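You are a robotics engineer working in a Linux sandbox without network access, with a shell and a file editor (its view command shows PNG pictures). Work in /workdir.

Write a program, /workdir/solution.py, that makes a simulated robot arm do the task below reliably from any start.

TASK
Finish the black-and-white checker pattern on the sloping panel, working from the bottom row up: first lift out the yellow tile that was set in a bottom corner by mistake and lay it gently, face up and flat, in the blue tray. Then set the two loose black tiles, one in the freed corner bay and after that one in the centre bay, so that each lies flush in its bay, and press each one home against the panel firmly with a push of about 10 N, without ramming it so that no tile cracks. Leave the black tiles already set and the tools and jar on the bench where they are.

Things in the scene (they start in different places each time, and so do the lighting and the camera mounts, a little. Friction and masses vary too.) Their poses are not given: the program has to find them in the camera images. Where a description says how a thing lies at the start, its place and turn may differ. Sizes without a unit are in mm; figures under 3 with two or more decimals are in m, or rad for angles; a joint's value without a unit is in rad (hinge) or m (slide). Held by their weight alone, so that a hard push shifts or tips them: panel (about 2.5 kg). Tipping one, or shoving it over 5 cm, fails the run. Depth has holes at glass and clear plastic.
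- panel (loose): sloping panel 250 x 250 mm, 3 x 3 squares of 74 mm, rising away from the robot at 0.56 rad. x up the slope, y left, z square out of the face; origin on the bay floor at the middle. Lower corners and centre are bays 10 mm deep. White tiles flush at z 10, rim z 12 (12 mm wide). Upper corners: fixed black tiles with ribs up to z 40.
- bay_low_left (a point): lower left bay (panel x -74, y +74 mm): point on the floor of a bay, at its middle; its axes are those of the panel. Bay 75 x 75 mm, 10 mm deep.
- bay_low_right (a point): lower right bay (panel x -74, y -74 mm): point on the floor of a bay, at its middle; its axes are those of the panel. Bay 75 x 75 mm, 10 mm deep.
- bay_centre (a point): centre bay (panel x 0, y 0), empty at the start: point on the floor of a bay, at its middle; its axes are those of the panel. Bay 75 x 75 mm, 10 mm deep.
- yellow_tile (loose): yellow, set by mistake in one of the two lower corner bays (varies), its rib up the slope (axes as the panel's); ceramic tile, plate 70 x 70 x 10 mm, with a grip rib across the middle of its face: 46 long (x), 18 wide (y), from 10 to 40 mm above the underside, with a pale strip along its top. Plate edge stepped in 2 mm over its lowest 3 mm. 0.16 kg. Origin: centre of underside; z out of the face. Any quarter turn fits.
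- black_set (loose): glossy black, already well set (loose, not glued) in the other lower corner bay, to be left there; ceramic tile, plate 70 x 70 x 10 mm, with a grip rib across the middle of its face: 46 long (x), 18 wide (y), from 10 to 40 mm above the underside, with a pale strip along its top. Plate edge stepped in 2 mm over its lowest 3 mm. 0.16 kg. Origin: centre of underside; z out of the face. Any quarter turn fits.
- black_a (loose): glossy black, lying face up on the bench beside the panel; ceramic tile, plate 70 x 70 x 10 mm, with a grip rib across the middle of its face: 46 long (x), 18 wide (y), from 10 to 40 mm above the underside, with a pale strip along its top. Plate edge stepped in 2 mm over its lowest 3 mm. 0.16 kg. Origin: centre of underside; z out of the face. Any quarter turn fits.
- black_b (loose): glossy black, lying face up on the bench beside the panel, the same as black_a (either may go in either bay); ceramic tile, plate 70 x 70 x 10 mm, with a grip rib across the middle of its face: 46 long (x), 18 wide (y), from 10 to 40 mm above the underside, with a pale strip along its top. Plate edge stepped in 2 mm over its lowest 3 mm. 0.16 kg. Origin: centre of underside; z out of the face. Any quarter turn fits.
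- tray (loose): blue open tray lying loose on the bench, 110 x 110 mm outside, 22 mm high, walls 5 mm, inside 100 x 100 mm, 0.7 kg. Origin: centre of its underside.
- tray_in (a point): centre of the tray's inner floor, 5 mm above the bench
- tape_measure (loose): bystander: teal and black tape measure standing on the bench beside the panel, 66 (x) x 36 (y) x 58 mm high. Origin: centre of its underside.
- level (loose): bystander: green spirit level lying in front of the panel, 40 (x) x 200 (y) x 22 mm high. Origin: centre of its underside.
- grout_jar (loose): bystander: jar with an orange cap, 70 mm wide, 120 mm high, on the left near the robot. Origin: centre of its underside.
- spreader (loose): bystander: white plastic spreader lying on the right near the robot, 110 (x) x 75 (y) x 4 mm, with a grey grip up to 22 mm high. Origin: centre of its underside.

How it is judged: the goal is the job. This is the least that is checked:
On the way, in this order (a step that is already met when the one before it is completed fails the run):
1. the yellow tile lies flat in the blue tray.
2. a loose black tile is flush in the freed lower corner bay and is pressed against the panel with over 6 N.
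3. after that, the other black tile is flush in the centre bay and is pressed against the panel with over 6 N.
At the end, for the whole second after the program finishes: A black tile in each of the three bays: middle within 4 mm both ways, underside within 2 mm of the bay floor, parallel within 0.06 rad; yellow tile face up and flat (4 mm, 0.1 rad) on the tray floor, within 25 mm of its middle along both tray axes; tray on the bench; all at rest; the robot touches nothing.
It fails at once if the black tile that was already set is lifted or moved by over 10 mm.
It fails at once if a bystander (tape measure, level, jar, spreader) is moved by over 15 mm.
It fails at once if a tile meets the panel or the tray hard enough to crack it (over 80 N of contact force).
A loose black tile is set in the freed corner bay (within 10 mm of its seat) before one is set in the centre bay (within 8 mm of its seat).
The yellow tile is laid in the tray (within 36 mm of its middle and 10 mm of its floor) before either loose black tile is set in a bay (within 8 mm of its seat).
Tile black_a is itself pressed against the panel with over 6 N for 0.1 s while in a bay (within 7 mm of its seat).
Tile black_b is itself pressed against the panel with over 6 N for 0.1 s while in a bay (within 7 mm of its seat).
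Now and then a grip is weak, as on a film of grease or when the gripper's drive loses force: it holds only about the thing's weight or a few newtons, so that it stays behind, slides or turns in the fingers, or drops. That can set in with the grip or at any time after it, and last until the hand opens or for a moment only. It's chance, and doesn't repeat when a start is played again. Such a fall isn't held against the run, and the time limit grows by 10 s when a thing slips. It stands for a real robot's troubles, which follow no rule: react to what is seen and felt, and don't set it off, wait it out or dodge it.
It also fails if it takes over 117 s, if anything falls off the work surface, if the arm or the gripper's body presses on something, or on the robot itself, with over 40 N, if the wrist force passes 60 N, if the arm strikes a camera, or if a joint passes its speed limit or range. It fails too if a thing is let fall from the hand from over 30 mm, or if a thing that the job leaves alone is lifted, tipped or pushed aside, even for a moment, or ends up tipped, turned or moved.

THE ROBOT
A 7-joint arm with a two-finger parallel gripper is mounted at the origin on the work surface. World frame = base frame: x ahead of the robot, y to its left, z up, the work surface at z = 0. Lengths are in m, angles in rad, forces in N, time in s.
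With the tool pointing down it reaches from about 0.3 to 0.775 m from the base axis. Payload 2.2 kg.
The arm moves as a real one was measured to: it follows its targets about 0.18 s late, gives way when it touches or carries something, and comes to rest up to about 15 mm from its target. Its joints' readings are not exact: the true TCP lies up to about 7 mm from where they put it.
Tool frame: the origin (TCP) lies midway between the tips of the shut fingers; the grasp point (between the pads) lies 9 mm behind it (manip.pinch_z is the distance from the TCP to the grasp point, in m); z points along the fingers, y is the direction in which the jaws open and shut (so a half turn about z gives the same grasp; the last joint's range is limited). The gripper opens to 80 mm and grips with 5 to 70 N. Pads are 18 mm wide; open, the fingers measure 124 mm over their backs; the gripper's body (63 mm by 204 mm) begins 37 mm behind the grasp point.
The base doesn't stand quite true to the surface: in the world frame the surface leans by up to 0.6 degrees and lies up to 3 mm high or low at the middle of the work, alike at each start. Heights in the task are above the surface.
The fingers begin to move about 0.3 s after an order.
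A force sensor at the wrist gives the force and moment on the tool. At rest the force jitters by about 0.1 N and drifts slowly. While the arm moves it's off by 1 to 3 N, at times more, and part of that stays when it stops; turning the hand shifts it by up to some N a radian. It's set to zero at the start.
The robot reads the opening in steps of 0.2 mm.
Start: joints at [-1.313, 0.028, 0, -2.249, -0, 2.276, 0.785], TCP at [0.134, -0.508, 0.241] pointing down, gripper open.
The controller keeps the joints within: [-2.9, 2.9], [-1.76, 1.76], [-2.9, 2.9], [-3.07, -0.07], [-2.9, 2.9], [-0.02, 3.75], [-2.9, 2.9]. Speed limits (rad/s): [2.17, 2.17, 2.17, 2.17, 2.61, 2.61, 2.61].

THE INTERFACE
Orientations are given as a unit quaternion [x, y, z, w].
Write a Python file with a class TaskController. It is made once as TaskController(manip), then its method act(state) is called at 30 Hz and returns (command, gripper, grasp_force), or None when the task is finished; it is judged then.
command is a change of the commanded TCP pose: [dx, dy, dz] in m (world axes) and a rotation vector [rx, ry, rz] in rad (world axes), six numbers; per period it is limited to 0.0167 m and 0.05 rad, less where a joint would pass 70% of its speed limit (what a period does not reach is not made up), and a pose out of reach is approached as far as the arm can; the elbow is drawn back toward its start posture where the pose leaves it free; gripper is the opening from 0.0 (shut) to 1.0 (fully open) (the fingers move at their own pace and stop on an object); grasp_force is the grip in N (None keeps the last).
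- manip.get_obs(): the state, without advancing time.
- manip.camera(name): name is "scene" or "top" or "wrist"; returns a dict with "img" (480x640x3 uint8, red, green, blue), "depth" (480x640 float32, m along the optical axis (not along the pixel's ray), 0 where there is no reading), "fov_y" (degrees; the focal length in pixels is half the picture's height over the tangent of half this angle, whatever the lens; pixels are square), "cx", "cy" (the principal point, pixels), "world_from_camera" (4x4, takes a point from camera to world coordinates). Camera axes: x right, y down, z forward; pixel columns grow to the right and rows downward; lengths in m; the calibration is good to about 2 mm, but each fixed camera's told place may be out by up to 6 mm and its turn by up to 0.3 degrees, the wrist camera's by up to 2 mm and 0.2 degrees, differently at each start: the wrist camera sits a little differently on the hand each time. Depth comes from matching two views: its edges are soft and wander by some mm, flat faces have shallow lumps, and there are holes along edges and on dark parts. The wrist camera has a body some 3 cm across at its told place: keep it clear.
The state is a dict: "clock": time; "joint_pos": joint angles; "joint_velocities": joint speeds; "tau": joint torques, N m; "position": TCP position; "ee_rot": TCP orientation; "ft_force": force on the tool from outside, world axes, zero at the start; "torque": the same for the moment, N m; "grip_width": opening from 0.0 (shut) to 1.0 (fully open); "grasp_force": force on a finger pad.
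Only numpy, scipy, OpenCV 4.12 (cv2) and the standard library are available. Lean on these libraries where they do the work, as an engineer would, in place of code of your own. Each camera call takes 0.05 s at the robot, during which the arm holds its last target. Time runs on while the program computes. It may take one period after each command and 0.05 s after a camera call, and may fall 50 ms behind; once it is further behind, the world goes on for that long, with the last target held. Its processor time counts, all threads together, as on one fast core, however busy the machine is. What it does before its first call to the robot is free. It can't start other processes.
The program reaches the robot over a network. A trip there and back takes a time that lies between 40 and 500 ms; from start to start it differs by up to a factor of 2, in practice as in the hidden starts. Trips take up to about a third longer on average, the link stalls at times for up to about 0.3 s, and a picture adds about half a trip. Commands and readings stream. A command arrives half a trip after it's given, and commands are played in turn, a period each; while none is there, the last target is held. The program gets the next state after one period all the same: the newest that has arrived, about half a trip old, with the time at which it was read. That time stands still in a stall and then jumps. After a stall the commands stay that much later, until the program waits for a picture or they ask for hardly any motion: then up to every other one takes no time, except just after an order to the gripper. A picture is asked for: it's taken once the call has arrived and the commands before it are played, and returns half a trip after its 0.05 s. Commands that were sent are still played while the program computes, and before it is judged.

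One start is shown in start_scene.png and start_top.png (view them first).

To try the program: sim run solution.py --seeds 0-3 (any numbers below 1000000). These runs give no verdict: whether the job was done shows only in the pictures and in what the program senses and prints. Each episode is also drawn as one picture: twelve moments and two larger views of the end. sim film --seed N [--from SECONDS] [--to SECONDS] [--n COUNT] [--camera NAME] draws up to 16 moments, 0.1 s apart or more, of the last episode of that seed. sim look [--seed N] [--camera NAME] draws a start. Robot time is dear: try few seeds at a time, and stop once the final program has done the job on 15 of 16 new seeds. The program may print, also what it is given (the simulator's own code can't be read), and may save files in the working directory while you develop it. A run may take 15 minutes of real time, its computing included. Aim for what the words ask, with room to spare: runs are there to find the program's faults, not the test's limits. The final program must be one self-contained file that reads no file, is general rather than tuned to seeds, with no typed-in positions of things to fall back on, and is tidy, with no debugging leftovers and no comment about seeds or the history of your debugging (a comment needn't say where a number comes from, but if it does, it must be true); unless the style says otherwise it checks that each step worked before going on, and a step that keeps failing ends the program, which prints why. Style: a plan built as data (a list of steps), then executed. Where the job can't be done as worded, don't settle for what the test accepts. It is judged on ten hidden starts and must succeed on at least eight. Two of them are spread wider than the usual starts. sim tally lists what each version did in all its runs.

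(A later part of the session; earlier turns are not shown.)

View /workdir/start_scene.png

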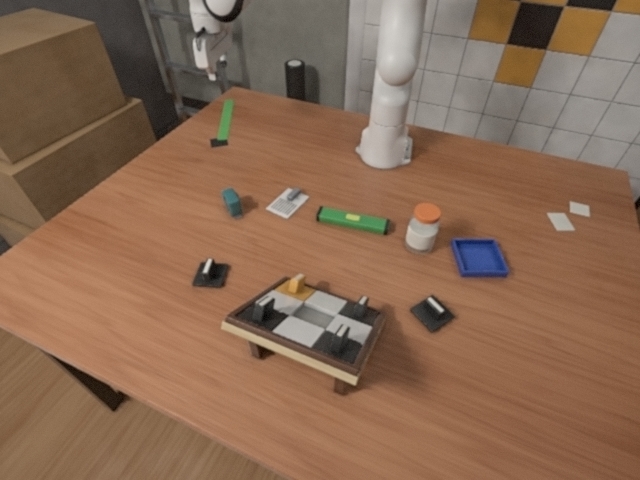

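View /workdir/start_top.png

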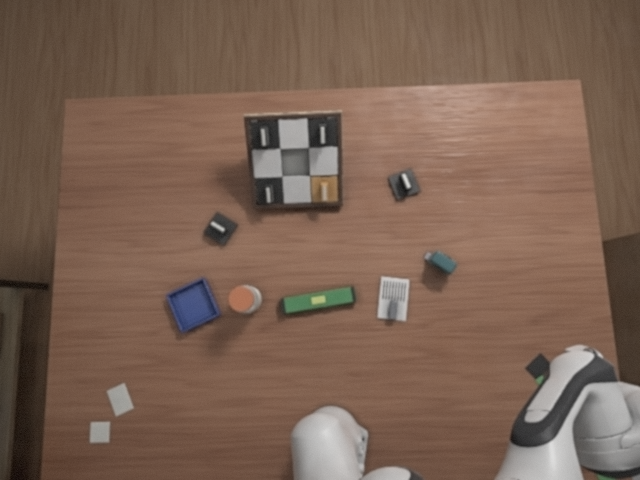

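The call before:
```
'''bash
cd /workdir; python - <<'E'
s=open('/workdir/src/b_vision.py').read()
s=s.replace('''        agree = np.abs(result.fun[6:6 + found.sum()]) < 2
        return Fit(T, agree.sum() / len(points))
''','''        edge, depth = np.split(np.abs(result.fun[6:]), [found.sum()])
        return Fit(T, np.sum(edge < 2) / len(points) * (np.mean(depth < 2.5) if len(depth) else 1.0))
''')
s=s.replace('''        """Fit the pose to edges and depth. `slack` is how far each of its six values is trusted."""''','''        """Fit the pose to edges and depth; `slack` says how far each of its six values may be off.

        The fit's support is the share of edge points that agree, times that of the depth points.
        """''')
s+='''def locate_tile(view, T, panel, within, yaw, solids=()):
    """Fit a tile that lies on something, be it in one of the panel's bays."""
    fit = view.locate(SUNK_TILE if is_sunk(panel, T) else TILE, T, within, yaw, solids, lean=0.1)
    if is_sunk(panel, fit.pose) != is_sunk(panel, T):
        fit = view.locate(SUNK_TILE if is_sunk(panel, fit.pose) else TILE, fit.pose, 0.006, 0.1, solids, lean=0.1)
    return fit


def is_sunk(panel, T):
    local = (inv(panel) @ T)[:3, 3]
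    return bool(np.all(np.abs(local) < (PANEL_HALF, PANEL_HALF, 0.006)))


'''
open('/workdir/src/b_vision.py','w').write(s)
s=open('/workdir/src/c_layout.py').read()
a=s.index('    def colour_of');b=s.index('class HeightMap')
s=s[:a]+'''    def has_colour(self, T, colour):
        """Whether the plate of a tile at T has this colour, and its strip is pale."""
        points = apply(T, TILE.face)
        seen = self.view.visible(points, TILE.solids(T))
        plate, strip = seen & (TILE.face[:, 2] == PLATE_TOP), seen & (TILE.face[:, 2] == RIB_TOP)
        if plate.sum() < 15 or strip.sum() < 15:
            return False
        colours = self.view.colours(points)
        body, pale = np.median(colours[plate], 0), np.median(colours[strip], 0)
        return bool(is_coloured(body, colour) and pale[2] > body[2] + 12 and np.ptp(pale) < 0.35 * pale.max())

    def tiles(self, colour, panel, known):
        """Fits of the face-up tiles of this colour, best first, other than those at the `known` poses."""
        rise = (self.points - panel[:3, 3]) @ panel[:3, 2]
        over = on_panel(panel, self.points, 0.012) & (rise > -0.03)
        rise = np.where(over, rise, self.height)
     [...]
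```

```text
data/start0.pkl survey 2.80 [0.513 0.063] 0.074 [ 0.422 -0.409] [array([ 0.578, -0.383]), array([0.375, 0.423])]
  pick w18 p0.25 cpu 0.14 T 3.8 cpu 0.04 raised 3 zmax 0.24 room 0.07/0.45 v 2.3 clear 30 q [ 0.   0.4  0.2 -2.5 -1.3  3.   2.4]
  place                   T 3.1 cpu 0.06 raised -0 zmax 0.12 room 0.16/1.06 v 1.3 clear 30 q [-0.7  0.7 -0.1 -1.8  0.1  2.3  0.9]
  pick w18 p0.25 cpu 0.08 T 1.0 cpu 0.04 raised -0 zmax 0.07 room 0.87/0.76 v 1.0 clear 30 q [-0.6  1.   0.  -1.3  0.   2.1  0.9]
  place                   T 3.5 cpu 0.05 raised 23 zmax 0.12 room 0.15/0.46 v 1.3 clear 30 q [ 0.2  0.3  0.  -2.5 -1.3  3.   2.4]
  pick w18 p0.10 cpu 0.08 T 1.6 cpu 0.03 raised -0 zmax 0.10 room 0.43/0.96 v 1.1 clear 30 q [ 0.7  0.6  0.1 -2.1 -0.1  2.6  0.9]
  place                   T 2.3 cpu 0.03 raised -0 zmax 0.14 room 0.42/0.27 v 1.2 clear 30 q [ 0.4  0.3 -0.4 -2.4 -1.6  3.2  2.6]
data/start1.pkl survey 1.03 [0.52  0.114] -0.074 [0.679 0.222] [array([ 0.548, -0.38 ]), array([0.534, 0.412])]
  pick w46 p0.25 cpu 0.21 T 2.7 cpu 0.05 raised 4 zmax 0.24 room 0.25/0.46 v 1.2 clear 24 q [ 0.   0.3  0.  -2.5  2.1  2.8  0.1]
  place                   T 3.4 cpu 0.05 raised 108 zmax 0.20 room 0.42/0.67 v 1.2 clear 30 q [ 0.3  1.1  0.  -1.1  0.   1.9  0.9]
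  pick w18 p0.10 cpu 0.09 T 1.6 cpu 0.04 raised 0 zmax 0.12 room 0.74/0.95 v 1.1 clear 30 q [ 0.6  0.8  0.  -1.7  0.1  2.5  1.7]
  place                   T 3.6 cpu 0.04 raised 22 zmax 0.17 room 0.10/0.07 v 1.8 clear 30 q [ 2.4 -0.6 -2.2 -2.7  0.7  3.7 -0.2]
  pick w18 p0.10 cpu 0.07 T 2.6 cpu 0.04 raised -0 zmax 0.10 room 0.13/0.23 v 1.3 clear 30 q [ 1.8 -1.1 -2.3 -1.6 -0.9  2.2  2.1]
  place                   T 2.3 cpu 0.04 raised 0 zmax 0.14 room 0.49/0.55 v 1.0 clear 28 q [ 2.  -0.9 -2.  -2.4 -1.9  2.6  2.1]
data/start2.pkl survey 1.09 [0.699 0.066] -0.074 [0.419 0.247] [array([ 0.555, -0.304]), array([ 0.572, -0.422])]
  pick w18 p0.25 cpu 0.12 T 2.7 cpu 0.03 raised 0 zmax 0.24 room 0.45/0.74 v 0.9 clear 30 q [ 0.   0.5 -0.  -2.2 -0.2  3.   1.2]
  place                   T 1.8 cpu 0.05 raised -0 zmax 0.12 room 0.61/0.75 v 0.6 clear 30 q [ 0.3  0.4  0.1 -2.3  0.2  2.6  1.4]
  pick w18 p0.25 cpu 0.11 T 2.3 cpu 0.05 raised 0 zmax 0.09 room 0.62/1.00 v 0.8 clear 30 q [-0.6  0.8  0.  -1.7  0.2  2.3  1.5]
  place                   T 1.8 cpu 0.08 raised 15 zmax 0.12 room 0.74/0.74 v 0.9 clear 30 q [ 0.   0.5 -0.  -2.2 -0.2  3.   1.2]
  pick w18 p0.10 cpu 0.07 T 1.9 cpu 0.03 raised -0 zmax 0.11 room 0.77/0.83 v 1.0 clear 30 q [-0.7  0.9  0.  -1.4  0.1  2.3  1.4]
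  place                   T 2.2 cpu 0.04 raised 0 zmax 0.15 room 0.79/0.74 v 1.1 clear 28 q [ 0.2  0.6 -0.1 -2.  -0.3  3.   1.3]
data/start3.pkl survey 1.09 [ 0.571 -0.027] -0.074 [0.496 0.264] [array([ 0.388, -0.324]), array([0.65 , 0.217])]
  pick w18 p0.25 cpu 0.15 T 2.2 cpu 0.05 raised -0 zmax 0.24 room 0.30/0.44 v 0.7 clear 30 q [-0.5  0.4  0.3 -2.5  0.3  3.2  0.3]
  place                   T 2.2 cpu 0.04 raised 0 zmax 0.12 room 0.34/1.11 v 1.2 clear 30 q [ 0.4  0.6  0.1 -1.9 -0.1  2.3  0.9]
  pick w18 p0.25 cpu 0.07 T 1.2 cpu 0.03 raised 0 zmax 0.08 room 0.97/0.86 v 1.1 clear 30 q [ 0.4  0.9 -0.1 -1.5 -0.1  2.2  0. ]
  place                   T 2.8 cpu 0.04 raised 17 zmax 0.17 room 0.29/0.49 v 1.3 clear 30 q [-0.4  0.4  0.2 -2.5  0.7  3.2 -0.1]
  pick w18 p0.25 cpu 0.10 T 1.3 cpu 0.04 raised -0 zmax 0.10 room 0.45/0.89 v 1.1 clear 30 q [-0.6  0.5 -0.1 -2.2 -0.   2.4  0.6]
  place                   T 1.6 cpu 0.04 raised 0 zmax 0.15 room 0.53/0.56 v 0.7 clear 21 q [-0.2  0.3  0.1 -2.4  0.   3.1  0.6]
data/start4.pkl survey 1.09 [ 0.707 -0.028] 0.074 [ 0.523 -0.366] [array([ 0.606, -0.25 ]), array([0.482, 0.288])]
  pick w18 p0.25 cpu 0.11 T 2.9 cpu 0.04 raised 7 zmax 0.24 room 0.35/0.78 v 1.1 clear 30 q [ 0.1  0.6 -0.  -2.  -0.3  3.   1.3]
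  place                   T 2.3 cpu 0.07 raised 0 zmax 0.12 room 0.73/0.93 v 1.1 clear 30 q [-0.6  0.8 -0.  -1.6  0.   2.2  0.8]
  pick w46 p0.25 cpu 0.12 T 1.2 cpu 0.04 raised 0 zmax 0.07 room 1.03/0.94 v 1.1 clear 30 q [-0.5  0.8  0.1 -1.6  0.2  2.3  1.5]
  place                   T 2.1 cpu 0.04 raised 25 zmax 0.12 room 0.70/0.78 v 1.1 clear 30 q [ 0.1  0.6 -0.1 -2.  -0.2  3.   1.3]
  pick w18 p0.10 cpu 0.10 T 1.4 cpu 0.04 raised 0 zmax 0.10 room 0.81/0.93 v 0.5 clear 30 q [ 0.5  0.6  0.  -2.1 -0.1  2.6  0.9]
  place                   T 2.0 cpu 0.05 raised -0 zmax 0.14 room 0.71/0.68 v 0.6 clear 28 q [ 0.1  0.6 -0.1 -2.  -0.   3.1  1. ]
data/start5.pkl survey 1.49 [0.499 0.125] -0.074 [0.599 0.401] [array([ 0.479, -0.329]), array([0.38 , 0.376])]
  pick w46 p0.25 cpu 0.12 T 3.5 cpu 0.06 raised 15 zmax 0.24 room 0.06/0.11 v 1.3 clear 28 q [-1.7 -0.8  2.1 -2.8 -0.3  3.6  0.3]
  place                   T 3.2 cpu 0.05 raised 0 zmax 0.17 room 0.08/0.79 v 1.4 clear 30 q [ 0.7  1.  -0.  -1.3 -0.3  2.2 -0.7]
  pick w18 p0.25 cpu 0.11 T 1.3 cpu 0.05 raised -0 zmax 0.08 room 0.87/0.92 v 1.1 clear 30 q [ 1.   0.6 -0.1 -2.1 -0.2  2.5  0.1]
  place                   T 2.4 cpu 0.06 raised 24 zmax 0.18 room 0.19/0.20 v 1.0 clear 30 q [-0.2  0.3  0.2 -2.5 -1.9  3.1  2.7]
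  pick w46 p0.25 cpu 0.11 T 2.8 cpu 0.05 raised -0 zmax 0.10 room 0.21/1.08 v 1.3 clear 18 q [-0.5  0.7 -0.  -1.9 -0.2  2.4  0.3]
  place                   T 2.3 cpu 0.04 raised -0 zmax 0.14 room 0.33/0.42 v 1.2 clear 22 q [ 0.3  0.3 -0.1 -2.5 -0.7  3.1  1.7]
data/start6.pkl survey 1.01 [ 0.673 -0.026] -0.074 [0.535 0.226] [array([0.387, 0.292]), array([ 0.349, -0.371])]
  pick w18 p0.25 cpu 0.14 T 2.4 cpu 0.05 raised 0 zmax 0.24 room 0.44/0.67 v 0.8 clear 30 q [-0.3  0.5  0.1 -2.2 -0.   3.1  0.7]
  place                   T 1.9 cpu 0.05 raised -0 zmax 0.13 room 0.69/1.09 v 0.9 clear 30 q [ 0.3  0.7  0.1 -1.9 -0.   2.3  0.9]
  pick w18 p0.25 cpu 0.09 T 1.0 cpu 0.04 raised 0 zmax 0.08 room 0.78/0.78 v 0.8 clear 30 q [ 0.5  0.5  0.1 -2.3  0.1  2.5  1. ]
  place                   T 1.9 cpu 0.04 raised 24 zmax 0.13 room 0.57/0.67 v 0.8 clear 30 q [-0.2  0.5  0.1 -2.2  0.2  3.1  0.5]
  pick w18 p0.10 cpu 0.11 T 1.6 cpu 0.05 raised 0 zmax 0.10 room 0.59/0.77 v 0.5 clear 30 q [-0.7  0.5 -0.1 -2.3 -0.1  2.7  0.2]
  place                   T 2.0 cpu 0.04 raised -0 zmax 0.14 room 0.48/0.61 v 0.9 clear 30 q [-0.   0.6 -0.  -2.1  0.   3.1  0.8]
data/start7.pkl survey 1.26 [0.611 0.114] 0.074 [0.545 0.356] [array([0.398, 0.227]), array([ 0.682, -0.209])]
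  pick w18 p0.25 cpu 0.13 T 3.6 cpu 0.04 raised 0 zmax 0.24 room 0.10/0.73 v 1.3 clear 30 q [ 0.3  0.5 -0.1 -2.2 -0.7  3.   1.8]
  place                   T 1.9 cpu 0.05 raised 0 zmax 0.12 room 0.68/0.74 v 1.0 clear 28 q [ 0.4  0.8  0.2 -1.8  0.3  2.5  2.1]
  pick w46 p0.25 cpu 0.09 T 1.9 cpu 0.03 raised 0 zmax 0.08 room 0.67/0.67 v 0.9 clear 30 q [ 0.4  0.4  0.1 -2.4 -0.1  2.6  0.9]
  place                   T 1.3 cpu 0.04 raised 16 zmax 0.12 room 0.66/0.68 v 1.1 clear 30 q [ 0.6  0.5 -0.2 -2.3 -0.3  3.   1.5]
  pick w18 p0.10 cpu 0.10 T 2.0 cpu 0.05 raised 0 zmax 0.14 room 0.62/0.79 v 1.1 clear 30 q [-0.3  1.  -0.  -1.4  0.   2.2  0.8]
  place                   T 2.0 cpu 0.05 raised -0 zmax 0.15 room 0.63/0.58 v 1.3 clear 30 q [ 0.5  0.5 -0.3 -2.3 -0.4  3.2  1.5]
data/start8.pkl survey 1.14 [ 0.589 -0.024] 0.074 [ 0.391 -0.415] [array([0.379, 0.338]), array([ 0.608, -0.301])]
  pick w18 p0.25 cpu 0.15 T 2.8 cpu 0.04 raised 1 zmax 0.24 room 0.27/0.40 v 1.3 clear 30 q [ 0.1  0.4  0.  -2.5 -0.1  3.2  0.8]
  place                   T 2.4 cpu 0.05 raised -0 zmax 0.13 room 0.39/1.03 v 0.9 clear 30 q [-0.6  0.6 -0.2 -2.  -0.2  2.5 -0.3]
  pick w18 p0.25 cpu 0.10 T 1.6 cpu 0.04 raised -0 zmax 0.08 room 1.03/0.98 v 0.7 clear 30 q [-0.3  0.8 -0.1 -1.8 -0.3  2.7 -1. ]
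  place                   T 2.2 cpu 0.04 raised 22 zmax 0.13 room 0.37/0.40 v 1.2 clear 30 q [ 0.1  0.4  0.  -2.5  0.1  3.2  0.7]
  pick w18 p0.25 cpu 0.10 T 1.6 cpu 0.04 raised 0 zmax 0.11 room 0.40/0.88 v 0.9 clear 30 q [ 0.7  0.5  0.  -2.2 -0.   2.5  0.7]
  place                   T 1.8 cpu 0.07 raised -0 zmax 0.14 room 0.54/0.63 v 1.0 clear 24 q [-0.   0.4  0.  -2.3  0.2  3.   0.4]
data/start9.pkl survey 1.94 [ 0.645 -0.068] 0.074 [ 0.341 -0.353] [array([ 0.511, -0.364]), array([0.559, 0.353])]
  pick w18 p0.25 cpu 0.14 T 2.6 cpu 0.03 raised 2 zmax 0.24 room 0.38/0.59 v 1.0 clear 30 q [-0.1  0.5  0.1 -2.4 -0.   3.1  0.7]
  place                   T 2.1 cpu 0.06 raised -0 zmax 0.12 room 0.50/0.71 v 0.8 clear 30 q [-0.6  0.5 -0.2 -2.3 -0.4  2.7 -0.2]
  pick w18 p0.25 cpu 0.10 T 1.9 cpu 0.04 raised 0 zmax 0.07 room 0.70/0.97 v 1.0 clear 30 q [-0.6  0.8 -0.  -1.7  0.1  2.3  1.1]
  place                   T 1.9 cpu 0.04 raised 21 zmax 0.12 room 0.52/0.59 v 1.1 clear 30 q [-0.1  0.5  0.1 -2.4 -0.   3.1  0.7]
  pick w18 p0.10 cpu 0.10 T 1.7 cpu 0.03 raised 0 zmax 0.10 room 0.59/0.96 v 1.0 clear 30 q [ 0.5  0.8  0.  -1.7 -0.   2.4  1. ]
  place                   T 2.0 cpu 0.05 raised 0 zmax 0.14 room 0.64/0.59 v 1.1 clear 30 q [-0.3  0.5  0.2 -2.2  0.2  3.2  0.3]
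data/start10.pkl survey 1.12 [ 0.549 -0.06 ] 0.074 [ 0.534 -0.402] [array([ 0.674, -0.217]), array([0.443, 0.433])]
  pick w18 p0.25 cpu 0.13 T 3.2 cpu 0.03 raised 1 zmax 0.24 room 0.21/0.41 v 1.3 clear 30 q [ 0.2  0.4 -0.3 -2.6 -0.5  3.3  1.5]
  place                   T 2.6 cpu 0.03 raised 0 zmax 0.12 room 0.27/0.86 v 1.2 clear 30 q [-0.5  0.9 -0.1 -1.5 -0.1  2.2  0.1]
  pick w18 p0.25 cpu 0.10 T 1.3 cpu 0.04 raised 89 zmax 0.16 room 0.88/0.66 v 0.8 clear 22 q [-0.3  1.1 -0.  -1.1  0.   1.9  0.8]
  place                   T 3.1 cpu 0.04 raised 25 zmax 0.20 room 0.36/0.40 v 1.2 clear 30 q [ 0.2  0.4 -0.3 -2.6 -0.4  3.3  1.4]
  pick w18 p0.10 cpu 0.10 T 1.8 cpu 0.04 raised 0 zmax 0.11 room 0.35/1.06 v 0.9 clear 30 q [ 0.7  0.7  0.  -1.9 -0.   2.5  0.9]
  place                   T 2.3 cpu 0.04 raised 0 zmax 0.14 room 0.43/0.40 v 1.2 clear 27 q [-0.1  0.4 -0.1 -2.5 -0.   3.3  0.9]
data/start11.pkl survey 2.10 [ 0.679 -0.079] 0.074 [0.555 0.396] [array([ 0.515, -0.324]), array([0.337, 0.316])]
  pick w18 p0.25 cpu 0.18 T 2.7 cpu 0.04 raised 1 zmax 0.24 room 0.45/0.72 v 1.0 clear 30 q [ 0.   0.6 -0.1 -2.1 -0.3  3.   1.2]
  place                   T 2.1 cpu 0.04 raised 0 zmax 0.12 room 0.75/0.82 v 1.1 clear 30 q [ 0.5  0.9  0.1 -1.4  0.   2.1  1.1]
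  pick w46 p0.25 cpu 0.08 T 1.4 cpu 0.03 raised 0 zmax 0.08 room 0.72/0.72 v 1.1 clear 30 q [ 0.7  0.4  0.  -2.3 -0.1  2.5  0.5]
  place                   T 1.9 cpu 0.05 raised 21 zmax 0.12 room 0.72/0.71 v 0.7 clear 30 q [ 0.2  0.6 -0.1 -2.2  0.   3.   1. ]
  pick w46 p0.10 cpu 0.11 T 1.6 cpu 0.04 raised 0 zmax 0.10 room 0.74/1.07 v 0.9 clear 30 q [-0.5  0.7 -0.  -1.9 -0.   2.6  0.3]
  place                   T 1.5 cpu 0.05 raised -0 zmax 0.14 room 0.66/0.63 v 0.8 clear 30 q [-0.   0.6 -0.1 -2.1 -0.   3.1  0.9]
```

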